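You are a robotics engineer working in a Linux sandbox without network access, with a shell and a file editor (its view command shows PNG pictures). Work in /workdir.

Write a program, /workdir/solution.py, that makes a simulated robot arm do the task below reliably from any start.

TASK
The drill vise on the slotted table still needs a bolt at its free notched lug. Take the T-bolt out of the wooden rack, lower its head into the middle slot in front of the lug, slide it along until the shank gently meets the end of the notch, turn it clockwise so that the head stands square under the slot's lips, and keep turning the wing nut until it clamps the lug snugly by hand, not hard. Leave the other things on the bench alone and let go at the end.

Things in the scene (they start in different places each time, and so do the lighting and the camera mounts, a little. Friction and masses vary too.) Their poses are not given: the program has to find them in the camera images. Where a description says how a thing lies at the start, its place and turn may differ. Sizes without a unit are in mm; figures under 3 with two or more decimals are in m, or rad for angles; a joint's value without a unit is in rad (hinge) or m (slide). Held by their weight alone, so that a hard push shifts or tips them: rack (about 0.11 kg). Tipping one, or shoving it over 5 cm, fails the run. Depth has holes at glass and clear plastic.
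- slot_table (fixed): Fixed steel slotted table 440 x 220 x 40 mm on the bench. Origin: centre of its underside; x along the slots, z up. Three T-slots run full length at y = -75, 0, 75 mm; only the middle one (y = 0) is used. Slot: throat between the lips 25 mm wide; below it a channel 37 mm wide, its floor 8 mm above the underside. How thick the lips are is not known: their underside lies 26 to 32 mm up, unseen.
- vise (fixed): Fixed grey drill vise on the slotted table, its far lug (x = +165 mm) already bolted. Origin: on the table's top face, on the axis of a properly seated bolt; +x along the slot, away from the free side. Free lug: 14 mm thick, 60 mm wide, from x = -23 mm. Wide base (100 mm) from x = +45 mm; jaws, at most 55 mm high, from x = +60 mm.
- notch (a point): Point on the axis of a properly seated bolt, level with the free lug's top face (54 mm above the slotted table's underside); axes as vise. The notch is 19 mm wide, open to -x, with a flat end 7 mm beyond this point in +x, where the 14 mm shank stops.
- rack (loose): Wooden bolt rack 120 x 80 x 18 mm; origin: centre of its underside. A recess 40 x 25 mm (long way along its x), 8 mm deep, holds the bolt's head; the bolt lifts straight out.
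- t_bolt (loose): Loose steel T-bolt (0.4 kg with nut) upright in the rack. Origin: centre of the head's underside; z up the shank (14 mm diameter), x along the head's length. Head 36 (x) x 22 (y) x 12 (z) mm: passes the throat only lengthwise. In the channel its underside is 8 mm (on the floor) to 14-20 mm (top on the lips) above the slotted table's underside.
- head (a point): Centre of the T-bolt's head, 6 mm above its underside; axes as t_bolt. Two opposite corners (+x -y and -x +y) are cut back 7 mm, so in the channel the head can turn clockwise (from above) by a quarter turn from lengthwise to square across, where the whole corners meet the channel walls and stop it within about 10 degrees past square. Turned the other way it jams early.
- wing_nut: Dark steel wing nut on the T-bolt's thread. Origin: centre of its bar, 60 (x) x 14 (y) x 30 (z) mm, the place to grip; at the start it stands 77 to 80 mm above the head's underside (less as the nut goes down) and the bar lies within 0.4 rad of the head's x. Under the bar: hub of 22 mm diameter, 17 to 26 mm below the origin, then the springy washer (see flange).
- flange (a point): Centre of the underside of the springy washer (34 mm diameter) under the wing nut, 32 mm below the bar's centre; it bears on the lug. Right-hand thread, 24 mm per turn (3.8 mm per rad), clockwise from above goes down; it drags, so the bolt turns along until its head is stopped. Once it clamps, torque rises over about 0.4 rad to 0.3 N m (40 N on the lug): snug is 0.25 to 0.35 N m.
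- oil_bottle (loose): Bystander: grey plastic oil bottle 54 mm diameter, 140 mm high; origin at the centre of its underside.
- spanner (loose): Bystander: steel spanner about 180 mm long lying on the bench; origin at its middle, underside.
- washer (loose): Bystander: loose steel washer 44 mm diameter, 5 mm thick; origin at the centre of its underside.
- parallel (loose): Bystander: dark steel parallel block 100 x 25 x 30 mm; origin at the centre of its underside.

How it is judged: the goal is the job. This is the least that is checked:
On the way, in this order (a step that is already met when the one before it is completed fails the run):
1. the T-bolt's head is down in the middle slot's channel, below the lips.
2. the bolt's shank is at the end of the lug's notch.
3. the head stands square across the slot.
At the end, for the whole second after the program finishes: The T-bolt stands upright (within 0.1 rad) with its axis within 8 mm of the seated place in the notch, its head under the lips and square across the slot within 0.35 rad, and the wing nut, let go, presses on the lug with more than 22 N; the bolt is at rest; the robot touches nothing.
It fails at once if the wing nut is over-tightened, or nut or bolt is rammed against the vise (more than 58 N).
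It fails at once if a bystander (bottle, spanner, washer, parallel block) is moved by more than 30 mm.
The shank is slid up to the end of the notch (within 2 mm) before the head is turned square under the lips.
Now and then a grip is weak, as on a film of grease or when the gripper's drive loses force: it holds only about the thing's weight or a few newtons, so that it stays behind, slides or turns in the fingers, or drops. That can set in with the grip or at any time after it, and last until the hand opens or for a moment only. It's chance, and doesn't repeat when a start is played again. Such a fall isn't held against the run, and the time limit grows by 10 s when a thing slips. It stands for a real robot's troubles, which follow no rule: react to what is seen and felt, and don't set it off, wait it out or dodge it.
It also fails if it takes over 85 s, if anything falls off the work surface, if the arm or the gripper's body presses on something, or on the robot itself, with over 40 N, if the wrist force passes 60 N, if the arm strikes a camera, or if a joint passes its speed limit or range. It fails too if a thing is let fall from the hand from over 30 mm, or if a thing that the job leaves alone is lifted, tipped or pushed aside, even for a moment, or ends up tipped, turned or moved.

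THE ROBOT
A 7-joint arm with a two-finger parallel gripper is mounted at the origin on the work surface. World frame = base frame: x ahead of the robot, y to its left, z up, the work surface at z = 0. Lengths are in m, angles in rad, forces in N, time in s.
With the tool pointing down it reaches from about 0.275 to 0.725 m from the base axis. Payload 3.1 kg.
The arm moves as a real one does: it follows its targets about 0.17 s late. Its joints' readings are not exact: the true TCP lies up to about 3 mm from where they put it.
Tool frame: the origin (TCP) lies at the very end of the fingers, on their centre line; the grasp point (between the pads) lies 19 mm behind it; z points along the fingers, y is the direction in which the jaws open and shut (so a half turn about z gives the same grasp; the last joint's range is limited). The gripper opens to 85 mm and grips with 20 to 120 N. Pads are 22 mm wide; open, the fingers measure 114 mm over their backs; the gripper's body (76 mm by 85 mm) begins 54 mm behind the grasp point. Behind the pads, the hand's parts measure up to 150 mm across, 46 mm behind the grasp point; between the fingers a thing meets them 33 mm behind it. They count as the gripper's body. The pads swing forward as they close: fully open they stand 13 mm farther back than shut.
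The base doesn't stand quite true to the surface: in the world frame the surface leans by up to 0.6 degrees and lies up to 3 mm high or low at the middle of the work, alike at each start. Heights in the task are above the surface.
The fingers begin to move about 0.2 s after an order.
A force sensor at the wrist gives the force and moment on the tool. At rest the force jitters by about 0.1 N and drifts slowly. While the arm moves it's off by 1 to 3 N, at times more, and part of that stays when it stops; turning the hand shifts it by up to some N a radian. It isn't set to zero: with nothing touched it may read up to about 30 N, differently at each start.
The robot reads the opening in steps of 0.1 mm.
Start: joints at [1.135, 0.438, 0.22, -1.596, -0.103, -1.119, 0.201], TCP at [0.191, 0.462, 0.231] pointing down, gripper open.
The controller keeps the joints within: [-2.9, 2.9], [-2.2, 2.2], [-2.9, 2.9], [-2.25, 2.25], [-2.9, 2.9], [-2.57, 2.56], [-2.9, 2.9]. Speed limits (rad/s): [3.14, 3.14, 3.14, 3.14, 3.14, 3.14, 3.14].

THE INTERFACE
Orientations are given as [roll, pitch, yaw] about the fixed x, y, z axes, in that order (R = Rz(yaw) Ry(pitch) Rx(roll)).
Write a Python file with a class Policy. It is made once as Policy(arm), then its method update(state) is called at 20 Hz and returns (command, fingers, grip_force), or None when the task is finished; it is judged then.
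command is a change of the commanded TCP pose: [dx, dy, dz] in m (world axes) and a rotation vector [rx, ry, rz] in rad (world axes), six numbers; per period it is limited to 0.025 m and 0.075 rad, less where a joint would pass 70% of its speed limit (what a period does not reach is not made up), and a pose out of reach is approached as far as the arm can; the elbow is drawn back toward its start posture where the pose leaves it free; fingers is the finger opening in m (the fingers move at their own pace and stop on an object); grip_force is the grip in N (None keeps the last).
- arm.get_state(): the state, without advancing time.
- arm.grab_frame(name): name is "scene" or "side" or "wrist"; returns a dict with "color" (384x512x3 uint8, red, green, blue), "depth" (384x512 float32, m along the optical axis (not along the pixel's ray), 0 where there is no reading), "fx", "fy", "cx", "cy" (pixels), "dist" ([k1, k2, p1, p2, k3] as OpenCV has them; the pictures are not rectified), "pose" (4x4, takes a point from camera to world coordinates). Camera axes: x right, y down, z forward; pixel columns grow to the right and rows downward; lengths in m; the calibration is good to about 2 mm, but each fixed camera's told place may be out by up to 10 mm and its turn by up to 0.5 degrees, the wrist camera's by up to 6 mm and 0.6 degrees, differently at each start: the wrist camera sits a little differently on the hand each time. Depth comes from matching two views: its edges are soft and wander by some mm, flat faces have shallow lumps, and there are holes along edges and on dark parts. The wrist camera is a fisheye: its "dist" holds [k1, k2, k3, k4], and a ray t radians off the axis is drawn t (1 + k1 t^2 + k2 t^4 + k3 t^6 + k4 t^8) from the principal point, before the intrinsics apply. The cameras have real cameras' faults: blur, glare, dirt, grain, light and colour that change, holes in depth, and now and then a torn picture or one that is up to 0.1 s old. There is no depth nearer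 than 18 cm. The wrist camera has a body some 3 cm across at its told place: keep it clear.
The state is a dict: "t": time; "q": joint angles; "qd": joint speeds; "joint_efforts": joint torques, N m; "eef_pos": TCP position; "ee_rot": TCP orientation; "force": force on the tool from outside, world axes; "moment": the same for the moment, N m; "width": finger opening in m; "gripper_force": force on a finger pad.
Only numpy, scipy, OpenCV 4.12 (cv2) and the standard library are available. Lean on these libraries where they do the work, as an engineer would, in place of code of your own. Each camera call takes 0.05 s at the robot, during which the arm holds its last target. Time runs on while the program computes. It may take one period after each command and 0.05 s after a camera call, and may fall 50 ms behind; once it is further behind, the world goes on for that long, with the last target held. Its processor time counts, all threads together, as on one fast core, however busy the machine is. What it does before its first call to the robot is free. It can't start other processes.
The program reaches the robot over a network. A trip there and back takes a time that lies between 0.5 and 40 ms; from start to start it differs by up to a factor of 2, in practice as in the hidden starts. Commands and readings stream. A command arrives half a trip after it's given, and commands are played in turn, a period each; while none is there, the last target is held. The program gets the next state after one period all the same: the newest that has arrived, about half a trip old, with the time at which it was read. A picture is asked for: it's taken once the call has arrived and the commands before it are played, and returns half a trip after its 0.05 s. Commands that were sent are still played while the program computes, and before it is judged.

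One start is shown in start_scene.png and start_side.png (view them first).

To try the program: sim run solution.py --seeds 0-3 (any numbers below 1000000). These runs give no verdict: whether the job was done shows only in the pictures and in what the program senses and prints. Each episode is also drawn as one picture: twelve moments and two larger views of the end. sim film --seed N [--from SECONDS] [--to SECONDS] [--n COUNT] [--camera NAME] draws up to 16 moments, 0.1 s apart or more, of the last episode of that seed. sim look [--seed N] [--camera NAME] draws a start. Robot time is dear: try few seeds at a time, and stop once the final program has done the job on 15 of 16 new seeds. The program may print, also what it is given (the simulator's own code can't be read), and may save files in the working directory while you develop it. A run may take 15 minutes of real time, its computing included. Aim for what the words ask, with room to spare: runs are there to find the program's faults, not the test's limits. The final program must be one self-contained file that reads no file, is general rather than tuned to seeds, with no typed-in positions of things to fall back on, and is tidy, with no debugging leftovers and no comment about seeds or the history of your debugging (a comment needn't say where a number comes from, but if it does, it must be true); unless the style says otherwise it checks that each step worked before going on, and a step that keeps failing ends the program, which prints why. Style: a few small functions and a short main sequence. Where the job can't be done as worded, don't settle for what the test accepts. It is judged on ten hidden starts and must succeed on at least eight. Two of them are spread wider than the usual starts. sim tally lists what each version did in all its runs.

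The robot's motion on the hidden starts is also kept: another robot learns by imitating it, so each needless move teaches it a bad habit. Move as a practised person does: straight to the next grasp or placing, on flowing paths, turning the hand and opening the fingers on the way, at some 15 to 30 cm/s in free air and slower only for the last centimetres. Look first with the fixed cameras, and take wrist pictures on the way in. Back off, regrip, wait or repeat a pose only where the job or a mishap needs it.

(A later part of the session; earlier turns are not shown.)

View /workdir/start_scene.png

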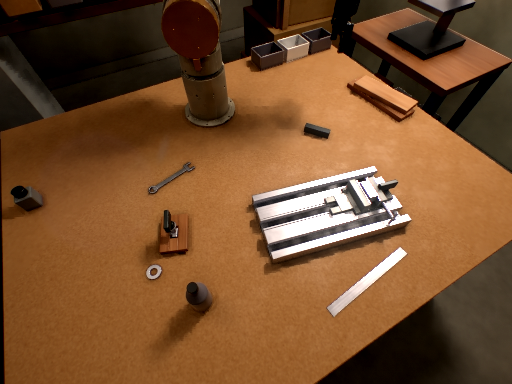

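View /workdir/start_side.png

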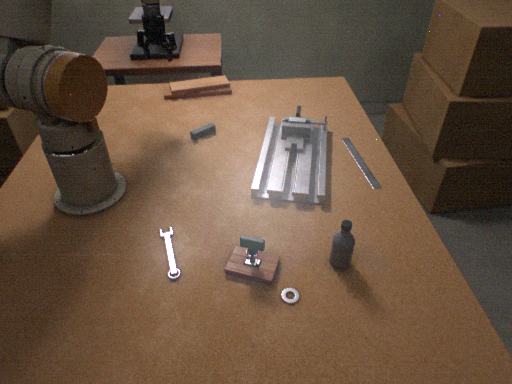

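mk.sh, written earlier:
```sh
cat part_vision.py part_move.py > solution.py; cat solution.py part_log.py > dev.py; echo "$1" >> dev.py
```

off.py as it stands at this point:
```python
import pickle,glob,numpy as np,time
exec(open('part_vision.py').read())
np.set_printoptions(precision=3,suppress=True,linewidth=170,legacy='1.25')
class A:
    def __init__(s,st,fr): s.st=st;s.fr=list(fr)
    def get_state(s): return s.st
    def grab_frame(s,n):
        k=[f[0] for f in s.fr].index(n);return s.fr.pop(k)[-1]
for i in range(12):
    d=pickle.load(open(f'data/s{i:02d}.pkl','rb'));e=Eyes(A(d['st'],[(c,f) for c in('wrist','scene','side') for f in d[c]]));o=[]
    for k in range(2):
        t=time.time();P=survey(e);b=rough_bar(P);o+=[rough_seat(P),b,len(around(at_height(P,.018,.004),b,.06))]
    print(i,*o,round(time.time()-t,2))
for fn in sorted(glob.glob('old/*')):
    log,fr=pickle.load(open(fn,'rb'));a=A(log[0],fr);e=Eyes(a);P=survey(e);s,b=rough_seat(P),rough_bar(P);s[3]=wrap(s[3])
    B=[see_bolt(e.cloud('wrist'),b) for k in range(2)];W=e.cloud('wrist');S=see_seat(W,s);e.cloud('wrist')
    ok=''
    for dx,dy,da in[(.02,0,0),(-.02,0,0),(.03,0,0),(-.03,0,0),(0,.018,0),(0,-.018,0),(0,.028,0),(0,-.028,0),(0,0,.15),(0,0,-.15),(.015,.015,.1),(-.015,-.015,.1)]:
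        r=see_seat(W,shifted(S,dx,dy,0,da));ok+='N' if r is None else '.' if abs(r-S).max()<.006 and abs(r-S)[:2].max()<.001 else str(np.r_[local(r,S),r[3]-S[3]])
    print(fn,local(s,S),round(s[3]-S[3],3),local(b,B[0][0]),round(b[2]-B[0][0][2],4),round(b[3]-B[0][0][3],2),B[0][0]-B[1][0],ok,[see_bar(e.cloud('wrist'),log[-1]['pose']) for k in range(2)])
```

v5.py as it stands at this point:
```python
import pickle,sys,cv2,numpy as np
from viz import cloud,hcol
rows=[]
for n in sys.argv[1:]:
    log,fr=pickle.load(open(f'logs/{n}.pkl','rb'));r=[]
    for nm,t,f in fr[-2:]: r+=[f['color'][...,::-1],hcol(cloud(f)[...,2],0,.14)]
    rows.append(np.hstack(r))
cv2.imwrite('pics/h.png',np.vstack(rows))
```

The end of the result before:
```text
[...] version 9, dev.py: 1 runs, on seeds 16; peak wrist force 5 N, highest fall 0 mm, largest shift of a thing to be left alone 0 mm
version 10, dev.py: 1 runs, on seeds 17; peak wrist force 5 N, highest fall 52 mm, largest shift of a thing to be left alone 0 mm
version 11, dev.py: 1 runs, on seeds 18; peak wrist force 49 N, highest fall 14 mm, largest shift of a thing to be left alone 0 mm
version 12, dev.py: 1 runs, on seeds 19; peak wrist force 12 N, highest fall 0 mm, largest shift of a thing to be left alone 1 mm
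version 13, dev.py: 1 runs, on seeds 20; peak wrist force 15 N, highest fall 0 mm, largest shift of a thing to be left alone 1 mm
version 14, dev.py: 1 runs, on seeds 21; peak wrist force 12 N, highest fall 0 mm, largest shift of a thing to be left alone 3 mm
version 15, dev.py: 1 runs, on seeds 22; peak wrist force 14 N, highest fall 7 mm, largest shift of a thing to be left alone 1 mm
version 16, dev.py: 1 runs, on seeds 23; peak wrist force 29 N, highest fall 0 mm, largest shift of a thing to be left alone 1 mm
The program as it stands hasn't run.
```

```bash
cd /workdir; sh mk.sh; sed -n 1,262p solution.py; wc -l solution.py; awk 'length>104' solution.py
```

```text
"""Fit the T-bolt to the vise's free lug and tighten its wing nut by feel.

Poses are [x, y, z, yaw] with the tool pointing down. The steps are generators that
yield one command per control period.
"""
from collections import deque

import cv2
import numpy as np
from scipy import ndimage, optimize, signal
from scipy.spatial.transform import Rotation
from scipy.special import expit

DT = 0.05
LAG = 4                 # periods from a command to its effect in the readings
TABLE_TOP = 0.040       # heights above the bench
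LUG_TOP = 0.054
RACK_TOP = 0.018
RECESS_FLOOR = 0.010
GRIP_DEPTH = 0.025      # fingertips below the top of the nut's bar
BAR_WIDTH = 0.014
GRIP_FORCE = 80.0
ENTRY = 0.060           # the head goes in this far in front of the seat
SLIDE_HEIGHT = 0.0115   # of the head: the washer clears the lug, the head clears the lips
LOOK_HEIGHT = 0.060     # fingertips above the bar for a wrist picture with depth
TURN_SPEED = 1.35       # rad/s in free air
THREAD = 0.0038         # m per rad
DRAG = 0.07             # N m that the thread takes without clamping
SNUG = DRAG + 0.30
CLAMP_SLOPE = 0.95      # N m per rad once the nut clamps
WRIST_LIMIT = 2.75      # the last joint is not turned beyond this


class Failure(Exception):
    """A step that cannot be completed."""


class Slip(Exception):
    """The bolt is no longer where the fingers took it."""


def wrap(angle, period=2 * np.pi):
    return (angle + period / 2) % period - period / 2


def rot2(angle):
    c, s = np.cos(angle), np.sin(angle)
    return np.array([[c, -s], [s, c]])


def shifted(pose, x=0.0, y=0.0, z=0.0, yaw=0.0):
    """The pose moved along its own axes."""
    return pose + np.r_[rot2(pose[3]) @ [x, y], z, yaw]


def local(points, pose):
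    """The points' x and y in the pose's axes."""
    return (points[..., :2] - pose[:2]) @ rot2(pose[3])


# ---------------------------------------------------------------- seeing

def pixel_rays(frame):
    rows, cols = frame["depth"].shape
    pixels = np.dstack(np.meshgrid(np.arange(cols), np.arange(rows))).astype(float)
    K = np.array([[frame["fx"], 0, frame["cx"]], [0, frame["fy"], frame["cy"]], [0, 0, 1]])
    undistort = cv2.fisheye.undistortPoints if len(frame["dist"]) == 4 else cv2.undistortPoints
    xy = undistort(pixels.reshape(-1, 1, 2), K, np.asarray(frame["dist"], float))
    return np.dstack([xy.reshape(rows, cols, 2), np.ones((rows, cols))])


def fisheye_pixels(frame, points):
    radius = np.hypot(points[..., 0], points[..., 1])
    angle = np.arctan2(radius, points[..., 2])
    scale = angle * np.polyval([*frame["dist"][::-1], 1], angle ** 2) / radius
    return (np.float32(frame["fx"] * scale * points[..., 0] + frame["cx"]),
            np.float32(frame["fy"] * scale * points[..., 1] + frame["cy"]))


def mount_error(frames, mount, opening):
    """Shift of the wrist camera (tool axes) that lays the open pads' edges on their images."""
    tip, side = -0.0145, -0.010
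    edge = np.array([(x, 0, tip) for x in np.linspace(-0.007, 0.008, 12)]
                    + [(side, 0, tip - z) for z in np.linspace(0.005, 0.017, 12)])
    edges = np.vstack([edge + [0, opening / 2, 0], edge - [0, opening / 2, 0]])
    inward = np.repeat([-1, 1], len(edge))
    red = np.float32(np.mean([np.log(f["color"][..., 0] + 20.0) for f in frames], axis=0))
    shift = np.zeros(3)
    for step, n, blur in ((0.0013, 6, 2.0), (0.0003, 4, 0.8)):
        slope = cv2.Sobel(cv2.GaussianBlur(red, (0, 0), blur), -1, 1, 0)
        trials = shift + step * np.mgrid[-n:n + 1, -n:n + 1, -n:n + 1].reshape(3, -1).T
        seen = (edges - mount[:3, 3] - trials[:, None]) @ mount[:3, :3]
        contrast = inward * cv2.remap(slope, *fisheye_pixels(frames[0], seen), cv2.INTER_LINEAR)
        shift = trials[np.argmax(np.sum(np.sign(contrast) * np.sqrt(abs(contrast)), axis=1))]
    return shift


class Eyes:
    """Point clouds from the cameras; the wrist camera is calibrated on the fingers."""

    def __init__(self, arm):
        self.arm, self.rays, self.shift = arm, {}, None
        state = arm.get_state()
        tool = np.eye(4)
        tool[:3, :3] = Rotation.from_euler("xyz", state["ee_rot"]).as_matrix()
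        tool[:3, 3] = state["eef_pos"]
        self.first = arm.grab_frame("wrist")
        self.opening = state["width"]
        self.mount = np.linalg.inv(tool) @ self.first["pose"]
        self.rays["wrist"] = pixel_rays(self.first)

    def cloud(self, name):
        frame = self.arm.grab_frame(name)
        if name not in self.rays:
            self.rays[name] = pixel_rays(frame)
        turn, place = frame["pose"][:3, :3], frame["pose"][:3, 3]
        if name == "wrist":
            if self.shift is None:
                self.shift = mount_error([self.first, frame], self.mount, self.opening)
            place = place + turn @ self.mount[:3, :3].T @ self.shift
        valid = frame["depth"] > 0
        return (self.rays[name][valid] * frame["depth"][valid, None]) @ turn.T + place


def level(points, height, tolerances):
    """Fit the plane near the given height. Returns the points with that plane brought
    to exactly this height, and the plane's coefficients."""
    sample = points[::7]
    design = np.c_[sample[:, :2], np.ones(len(sample))]
    plane = np.array([0, 0, height])
    for tolerance in tolerances:
        near = abs(sample[:, 2] - design @ plane) < tolerance
        plane = np.linalg.lstsq(design[near], sample[near, 2], rcond=None)[0]
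    return points - np.outer(points[:, :2] @ plane[:2] + plane[2] - height, [0, 0, 1]), plane


def long_axis(points):
    """Pose of the smallest rectangle around the points, x along its length."""
    centre, (a, b), angle = cv2.minAreaRect(np.float32(points[:, :2]))
    return np.r_[centre, 0.0, np.radians(angle) + (np.pi / 2 if a < b else 0)]


# Outlines seen from above, as distance inside the edge.
def box(xy, x0, x1, half_width):
    return np.minimum(np.minimum(xy[:, 0] - x0, x1 - xy[:, 0]), half_width - abs(xy[:, 1]))


def bar_outline(xy):
    return box(xy, -0.030, 0.030, BAR_WIDTH / 2)


def rack_outline(xy):
    return box(xy, -0.060, 0.060, 0.040)


def lug_outline(xy):
    lug = np.minimum(box(xy, -0.023, 1, 0.030), -box(xy, -1, 0.007, 0.0095))
    return np.maximum(lug, box(xy, 0.045, 1, 0.050))


def table_outline(xy):
    y = abs(xy[:, 1])
    lands = np.minimum(np.minimum(y, abs(y - 0.075)) - 0.0125, 0.110 - y)
    return np.maximum(lands, lug_outline(xy))


def fit_outlines(points, layers, pose, blurs):
    """Pose at which each (outline, height) layer holds just the points above its height.
    Returns None when the outlines do not match the points."""
    def residuals(v, bands, blur):
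        trial = np.r_[v[:2], 0, v[2]]
        return np.concatenate([expit((outline(local(band, trial)) + v[3]) / blur) - (band[:, 2] > z)
                               for (outline, z), band in zip(layers, bands)])

    v = np.r_[pose[:2], pose[3], 0.0]      # x, y, yaw, growth of the outline
    for blur in blurs:
        xy = local(points, np.r_[v[:2], 0, v[2]])
        bands = [points[abs(outline(xy)) < 4 * blur + 0.001] for outline, _ in layers]
        if min(map(len, bands)) < 100:
            return None
        bands = [band[::1 + len(band) // 2000] for band in bands]
        fit = optimize.least_squares(residuals, v, args=(bands, blur), x_scale=[1, 1, 30, 1],
                                     xtol=1e-4, ftol=1e-3, max_nfev=12)
        v = fit.x
    matches = np.mean(abs(fit.fun) > 0.5) < 0.3 and abs(v[3]) < 0.003
    return np.r_[v[:2], 0, v[2]] if matches else None


def at_height(points, height, tolerance):
    return points[abs(points[:, 2] - height) < tolerance]


def around(points, pose, radius):
    return points[np.linalg.norm(points[:, :2] - pose[:2], axis=1) < radius]


def clusters(points, cell, least):
    """Groups of points that form solid patches when seen from above."""
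    if len(points) < least:
        return []
    cells = ((points[:, :2] - points[:, :2].min(axis=0)) / cell).astype(int) + 2
    grid = np.zeros(cells.max(axis=0) + 3, np.uint8)
    grid[tuple(cells.T)] = 1
    for operation in (cv2.MORPH_CLOSE, cv2.MORPH_OPEN):
        grid = cv2.morphologyEx(grid, operation, np.ones((3, 3)))
    labels = ndimage.label(grid)[0][tuple(cells.T)]
    return [points[labels == k] for k in np.flatnonzero(np.bincount(labels) >= least) if k]


def survey(eyes):
    """What stands on the bench, from both fixed cameras."""
    clouds = []
    for name in ("scene", "side"):
        points = eyes.cloud(name)
        reach = np.hypot(points[:, 0], points[:, 1])
        points = points[(reach > 0.17) & (reach < 0.95) & (points[:, 0] > 0.05)]
        points = level(at_height(points, 0.07, 0.1), 0.0, (0.02, 0.008, 0.004))[0]
        clouds.append(points[points[:, 2] > 0.011])
    return np.vstack(clouds)


def rough_seat(points):
    """The bolt's seat on the vise, from the table's outline and the vise's jaws."""
    table = max(clusters(points, 0.005, 80), key=lambda p: len(at_height(p, TABLE_TOP, 0.005)))
    lands = clusters(at_height(table, TABLE_TOP, 0.006), 0.005, 80)
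    if not lands:
        return None
    pose = long_axis(np.vstack(lands))
    jaws = local(at_height(table, 0.085, 0.015), pose)
    jaws = jaws[box(jaws, -0.22, 0.22, 0.04) > 0, 0]
    if len(jaws) < 30:
        return None
    if np.median(jaws) < 0:
        pose[3], jaws = pose[3] + np.pi, -jaws
    return shifted(pose, x=np.percentile(jaws, 5) - 0.060)


def rough_bar(points):
    """The top of the nut's bar: a short ridge about 10 cm up with the rack around it."""
    low = at_height(points, RACK_TOP, 0.004)
    best, most = None, 300
    for ridge in clusters(points[points[:, 2] > 0.08], 0.003, 25):
        pose, top = long_axis(ridge), np.percentile(ridge[:, 2], 95)
        rack = len(around(low, pose, 0.06))
        if 0.09 < top < 0.115 and len(around(ridge, pose, 0.05)) == len(ridge) and rack > most:
            best, most = pose + [0, 0, top + 0.003, 0], rack
    return best


def see_bar(points, guess):
    """The top of the upright bolt's bar near the guess, from above."""
    points = around(points, guess, 0.12)
    for ridge in sorted(clusters(at_height(points, 0.118, 0.03), 0.002, 300),
                        key=lambda p: np.linalg.norm(local(p.mean(axis=0), guess))):
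        top = np.percentile(ridge[:, 2], 75)
        pose = fit_outlines(points, [(bar_outline, top - 0.005)], long_axis(ridge), (0.0015, 0.0007))
        if pose is not None:
            return np.r_[pose[:2], top, guess[3] + wrap(pose[3] - guess[3], np.pi)]
    return None


def see_bolt(points, guess):
609 solution.py
            self.bias[:, k] = np.linalg.solve(design.T @ design + np.diag(prior), design.T @ readings[k])
```

```bash
cd /workdir; cp logs/* old/; cat > off2.py <<'E'
import pickle,glob,numpy as np
src=open('part_vision.py').read().replace("    matches =","    STAT.append((layers[0][0].__name__[:3],round(np.mean(abs(fit.fun)>.5),2),round(np.mean(abs(fit.fun)>.9),3),round(v[3]*1e3,1)))\n    matches =")
exec(open('off.py').read().split('for i in range(12)')[0].replace("open('part_vision.py').read()","src"))
for fn in sorted(glob.glob('old/*')):
    STAT=[]
    log,fr=pickle.load(open(fn,'rb'));e=Eyes(A(log[0],fr));P=survey(e);s,b=rough_seat(P),rough_bar(P)
    one=[]
    for drop in('scene','side'):
        keep=[f for f in fr if f[0] in('scene','side') and f[0]!=drop][0][2];E=Eyes(A(log[0],fr));Q=survey(type('X',(),{'cloud':lambda s_,n,c=E.cloud('side' if drop=='scene' else 'scene'):c})());Q=Q[:len(Q)//2]
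        s1,b1=rough_seat(Q),rough_bar(Q);one+=[None if s1 is None else round(np.linalg.norm((s1-s)[:2])*1e3),None if b1 is None else round(np.linalg.norm((b1-b)[:2])*1e3)]
    W=e.cloud('wrist');B=see_bolt(W,b);e.cloud('wrist');W2=e.cloud('wrist');S=see_seat(W2,s)
    if S is not None:
        STAT.append('bad:');see_seat(W2,shifted(S,y=.075));fit_outlines(W2,[(bar_outline,.083)],shifted(S,x=.07,yaw=1.57),(.0015,.0007))
    print(fn[4:7],one,STAT)
E
python3 off2.py
```

```text
000 [6, 4, 7, 6] [('bar', 0.15, 0.027, -1.4), ('rac', 0.06, 0.001, 0.3), ('tab', 0.21, 0.044, -0.4), 'bad:', ('tab', 0.41, 0.238, 2.0), ('bar', 0.0, 0.0, -16.7)]
096 [4, 2, 1, 12] [('bar', 0.18, 0.013, -1.2), ('rac', 0.04, 0.003, 0.3), ('tab', 0.23, 0.048, -0.4), 'bad:', ('tab', 0.45, 0.246, 2.6), ('bar', 0.0, 0.0, -16.9)]
136 [4, 1, 0, 3] [('bar', 0.12, 0.022, -1.0), ('rac', 0.05, 0.002, 0.4), ('tab', 0.21, 0.048, -0.3), 'bad:', ('tab', 0.38, 0.215, 2.7), ('bar', 0.0, 0.0, -16.8)]
198 [5, 2, 4, 5] [('bar', 0.11, 0.015, -1.5), ('rac', 0.06, 0.001, 0.4), ('tab', 0.23, 0.054, -0.4), 'bad:', ('tab', 0.43, 0.246, 2.0), ('bar', 0.0, 0.0, -16.7)]
199 [3, 0, 3, 6] [('bar', 0.13, 0.022, -1.4), ('rac', 0.05, 0.0, 0.3), ('tab', 0.22, 0.045, -0.5), 'bad:', ('tab', 0.44, 0.243, 2.1), ('bar', 0.0, 0.0, -16.7)]
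206 [31, 7, 2, 4] [('bar', 0.17, 0.03, -1.2), ('rac', 0.05, 0.002, 0.6), ('tab', 0.22, 0.066, -0.3), 'bad:', ('tab', 0.41, 0.229, 1.7), ('bar', 0.0, 0.0, -16.7)]
227 [3, 2, 3, 3] [('bar', 0.12, 0.014, -1.3), ('rac', 0.07, 0.002, 0.3), ('tab', 0.23, 0.07, -0.3), 'bad:', ('tab', 0.45, 0.251, 2.0), ('bar', 0.0, 0.0, -16.7)]
252 [27, 2, 11, 17] [('bar', 0.17, 0.029, -1.3), ('rac', 0.05, 0.001, 0.5)]
257 [4, 5, 15, 10] [('bar', 0.14, 0.024, -1.3), ('rac', 0.05, 0.001, 0.8)]
271 [12, 4, 3, 6] [('bar', 0.14, 0.02, -1.2), ('rac', 0.05, 0.001, 0.6), ('tab', 0.21, 0.068, -0.4), 'bad:', ('tab', 0.37, 0.208, 2.9), ('bar', 0.0, 0.0, -16.7)]
515 [3, 2, 1, 6] [('bar', 0.14, 0.018, -1.4), ('rac', 0.04, 0.001, 0.3), ('tab', 0.21, 0.051, -0.4), 'bad:', ('tab', 0.32, 0.225, 5.6), ('bar', 0.0, 0.0, -16.7)]
519 [5, 1, 5, 0] [('bar', 0.12, 0.022, -1.0), ('rac', 0.06, 0.001, 0.5), ('tab', 0.18, 0.053, -0.3), 'bad:', ('tab', 0.4, 0.214, 2.8), ('bar', 0.0, 0.0, -16.7)]
594 [10, 8, 4, 7] [('bar', 0.15, 0.028, -1.3), ('rac', 0.04, 0.001, 0.8)]
619 [7, 1, 9, 6] [('bar', 0.14, 0.021, -1.0), ('rac', 0.06, 0.0, 0.6), ('tab', 0.22, 0.06, -0.3), 'bad:', ('tab', 0.39, 0.215, 2.5), ('bar', 0.0, 0.0, -16.7)]
```

```bash
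cd /workdir; python3 - <<'E'
s=open('part_vision.py').read()
s=s.replace('np.mean(abs(fit.fun) > 0.5) < 0.3','np.mean(abs(fit.fun) > 0.9) < 0.14')
s=s.replace("    tip, side = -0.0145, -0.010\n","    tip, side = -0.0145, -0.010     # z and x of a pad's two edges that show against the bench\n")
open('part_vision.py','w').write(s)
s=open('part_move.py').read()
s=s.replace("""            self.bias[:, k] = np.linalg.solve(design.T @ design + np.diag(prior), design.T @ readings[k])""","""            normal = design.T @ design + np.diag(prior)
            self.bias[:, k] = np.linalg.solve(normal, design.T @ readings[k])""")
open('part_move.py','w').write(s)
E
sh mk.sh; sim run solution.py --seeds 100-107
```

```text
seed 100: ran (24.72 s)
  peaks (forces smoothed over 0.04 s; joint_speed as a share of its limit): {'wrist_N': 11.69, 'joint_speed': 0.38}
  printed:
    Snug: 0.32 N m over the thread's drag, after 3.7 rad
seed 101: ran (26.77 s)
  peaks (forces smoothed over 0.04 s; joint_speed as a share of its limit): {'wrist_N': 9.44, 'joint_speed': 0.4}
  printed:
    Snug: 0.33 N m over the thread's drag, after 5.3 rad
seed 102: ran (26.42 s)
  peaks (forces smoothed over 0.04 s; joint_speed as a share of its limit): {'wrist_N': 12.88, 'joint_speed': 0.39}
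  printed:
    Snug: 0.32 N m over the thread's drag, after 4.9 rad
seed 103: ran (21.07 s)
  peaks (forces smoothed over 0.04 s; joint_speed as a share of its limit): {'wrist_N': 16.87, 'joint_speed': 0.28}
  printed:
    Snug: 0.32 N m over the thread's drag, after 4.3 rad
seed 104: ran (25.46 s)
  peaks (forces smoothed over 0.04 s; joint_speed as a share of its limit): {'wrist_N': 9.73, 'joint_speed': 0.39}
  printed:
    Snug: 0.32 N m over the thread's drag, after 4.3 rad
seed 105: ran (25.31 s)
  peaks (forces smoothed over 0.04 s; joint_speed as a share of its limit): {'wrist_N': 11.81, 'joint_speed': 0.37}
  printed:
    Snug: 0.30 N m over the thread's drag, after 4.6 rad
seed 106: ran (20.56 s)
  peaks (forces smoothed over 0.04 s; joint_speed as a share of its limit): {'wrist_N': 12.88, 'joint_speed': 0.27}
  printed:
    Snug: 0.34 N m over the thread's drag, after 3.8 rad
seed 107: ran (20.96 s)
  peaks (forces smoothed over 0.04 s; joint_speed as a share of its limit): {'wrist_N': 13.39, 'joint_speed': 0.3}
  printed:
    Snug: 0.32 N m over the thread's drag, after 4.1 rad
seed 100 drawn, picture: /workdir/pics/film_66_100.png
seed 101 drawn, picture: /workdir/pics/film_66_101.png
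seed 102 drawn, picture: /workdir/pics/film_66_102.png
seed 103 drawn, picture: /workdir/pics/film_66_103.png
seed 104 drawn, picture: /workdir/pics/film_66_104.png
seed 105 drawn, picture: /workdir/pics/film_66_105.png
seed 106 drawn, picture: /workdir/pics/film_66_106.png
seed 107 drawn, picture: /workdir/pics/film_66_107.png
8 run
```

```bash
cd /workdir; sim run solution.py --seeds 108-115 | grep -v drawn; sim tally | tail -2; python3 - <<'E'
import cv2,glob,numpy as np
ims=[]
for s in range(100,116):
    im=cv2.imread(glob.glob(f'pics/film_*_{s}.png')[0])[675:]
    a=np.hstack([im[60:380,150:480],im[60:380,780:1110]]);cv2.putText(a,str(s),(5,20),0,.7,(0,255,255),2);ims.append(cv2.resize(a,None,fx=.75,fy=.75,interpolation=cv2.INTER_AREA))
cv2.imwrite('pics/h.png',np.vstack([np.hstack(ims[k*4:k*4+4]) for k in range(4)]))
E
```

View /workdir/pics/h.png

View /workdir/pics/film_66_101.png

```text
seed 108: ran (24.11 s)
  peaks (forces smoothed over 0.04 s; joint_speed as a share of its limit): {'wrist_N': 11.11, 'joint_speed': 0.38}
  printed:
    Snug: 0.31 N m over the thread's drag, after 4.4 rad
seed 109: ran (24.41 s)
  peaks (forces smoothed over 0.04 s; joint_speed as a share of its limit): {'wrist_N': 13.23, 'joint_speed': 0.38}
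  printed:
    Snug: 0.31 N m over the thread's drag, after 4.1 rad
seed 110: ran (20.76 s)
  peaks (forces smoothed over 0.04 s; joint_speed as a share of its limit): {'wrist_N': 15.12, 'joint_speed': 0.27}
  printed:
    Snug: 0.33 N m over the thread's drag, after 3.9 rad
seed 111: ran (26.17 s)
  peaks (forces smoothed over 0.04 s; joint_speed as a share of its limit): {'wrist_N': 10.7, 'joint_speed': 0.38}
  printed:
    Snug: 0.31 N m over the thread's drag, after 5.0 rad
seed 112: ran (24.66 s)
  peaks (forces smoothed over 0.04 s; joint_speed as a share of its limit): {'wrist_N': 12.7, 'joint_speed': 0.38}
  printed:
    Snug: 0.33 N m over the thread's drag, after 4.5 rad
seed 113: ran (24.67 s)
  peaks (forces smoothed over 0.04 s; joint_speed as a share of its limit): {'wrist_N': 11.29, 'joint_speed': 0.38}
  printed:
    Snug: 0.32 N m over the thread's drag, after 4.7 rad
seed 114: ran (25.96 s)
  peaks (forces smoothed over 0.04 s; joint_speed as a share of its limit): {'wrist_N': 10.01, 'joint_speed': 0.38}
  printed:
    Snug: 0.31 N m over the thread's drag, after 4.6 rad
seed 115: ran (21.26 s)
  peaks (forces smoothed over 0.04 s; joint_speed as a share of its limit): {'wrist_N': 18.89, 'joint_speed': 0.29}
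  printed:
    Snug: 0.31 N m over the thread's drag, after 3.8 rad
8 run
version 16, dev.py: 1 runs, on seeds 23; peak wrist force 29 N, highest fall 0 mm, largest shift of a thing to be left alone 1 mm
version 17, solution.py as it stands: 16 runs, on seeds 100-115; peak wrist force 19 N, highest fall 0 mm, largest shift of a thing to be left alone 2 mm
```

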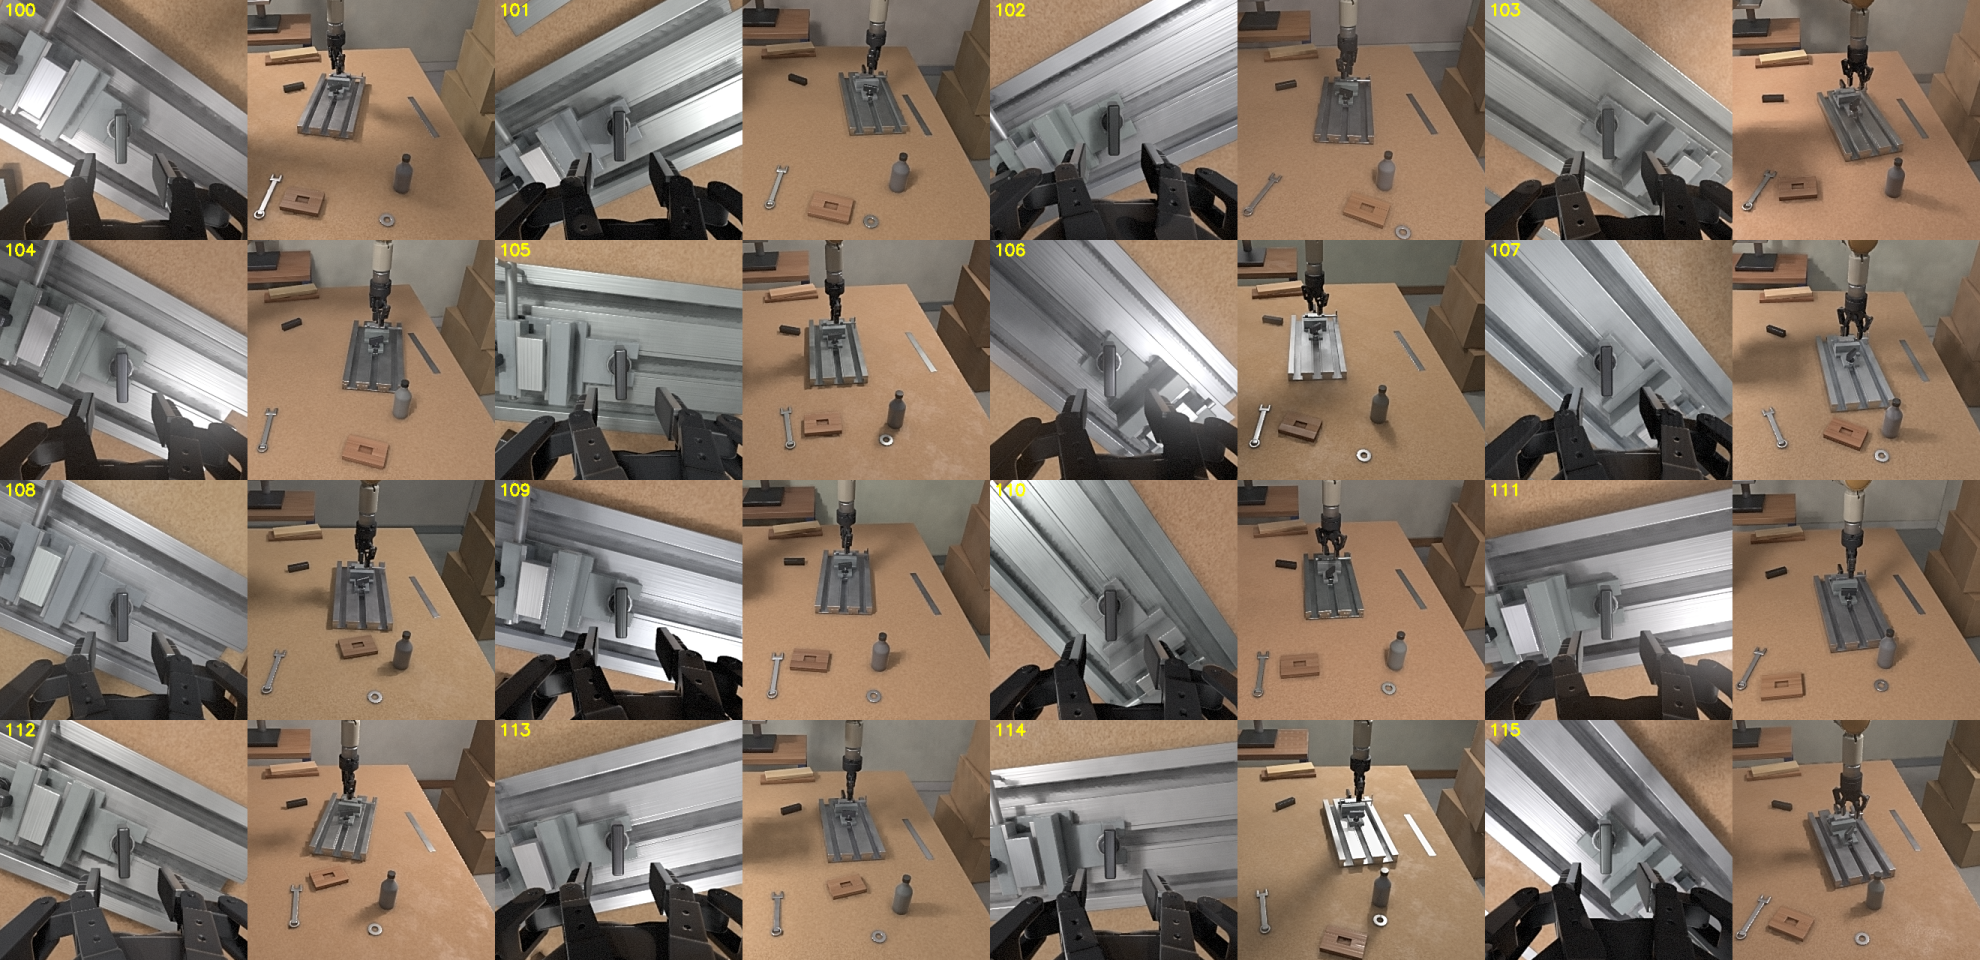

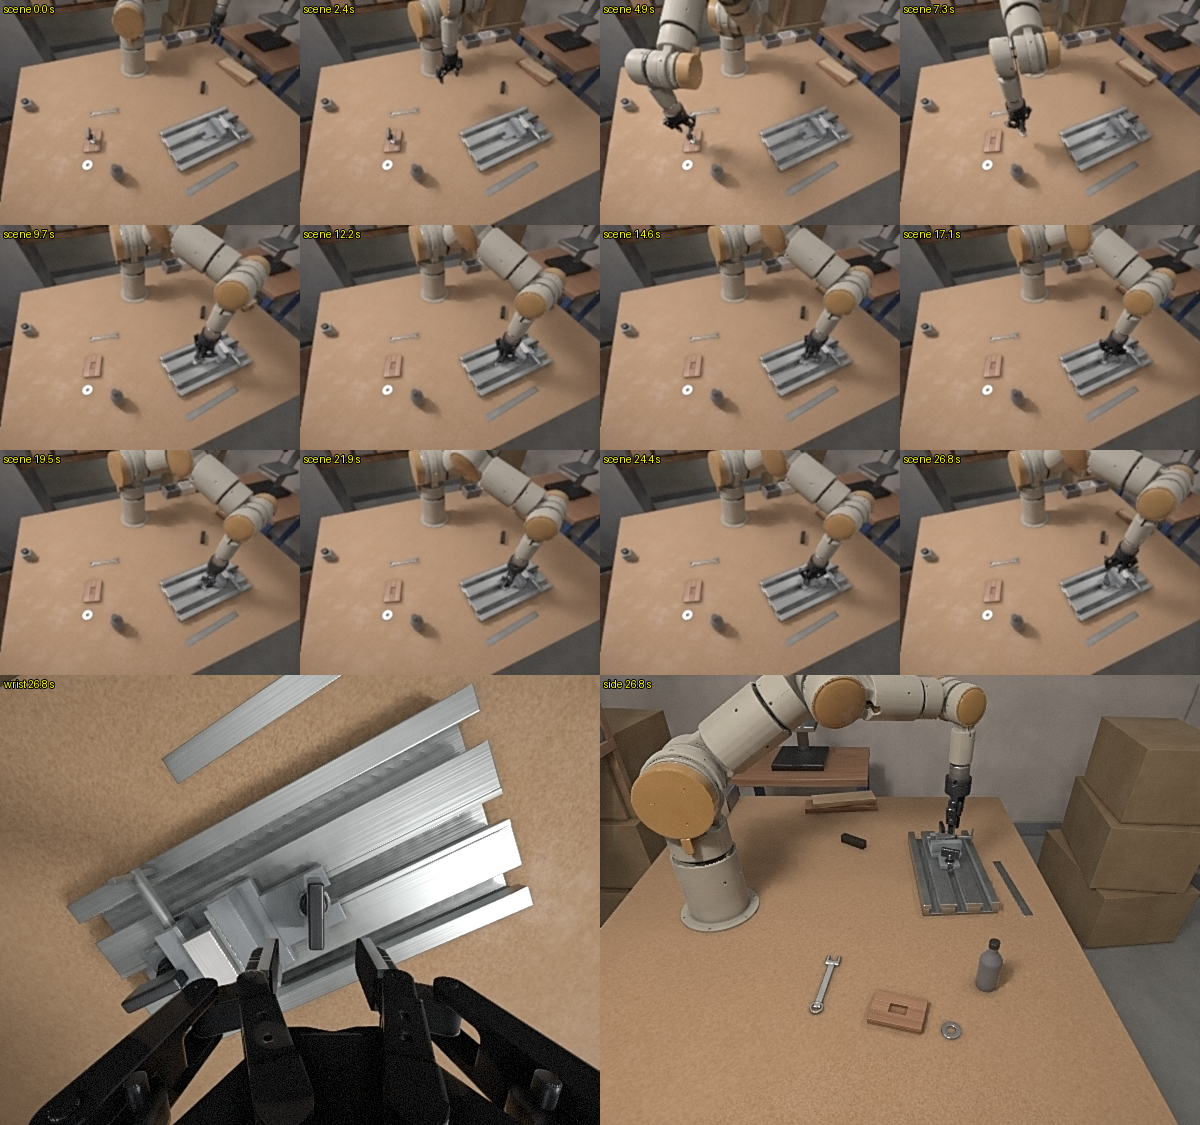

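```bash
cd /workdir; grep -nE "print|open\(|pickle|seed|FAULT" solution.py; mkdir -p scratch; mv base.py coarse.py dev.py explore*.py fine.py mont.py off*.py orb.py p[0-9].py part_*.py plot.py probe.py v[0-9].py viz.py mk.sh data d2 d3 logs old scratch/; rm -rf __pycache__; ls; sim tally | tail -1
```

```text
437:                print("Taking hold again:", slip)
570:        print(f"Snug: {hand.torque - DRAG:.2f} N m over the thread's drag, after {self.turned:.1f} rad")
609:            print("Stopped:", reason)
pics
scratch
solution.py
start_scene.png
start_side.png
version 17, solution.py as it stands: 16 runs, on seeds 100-115; peak wrist force 19 N, highest fall 0 mm, largest shift of a thing to be left alone 2 mm
```

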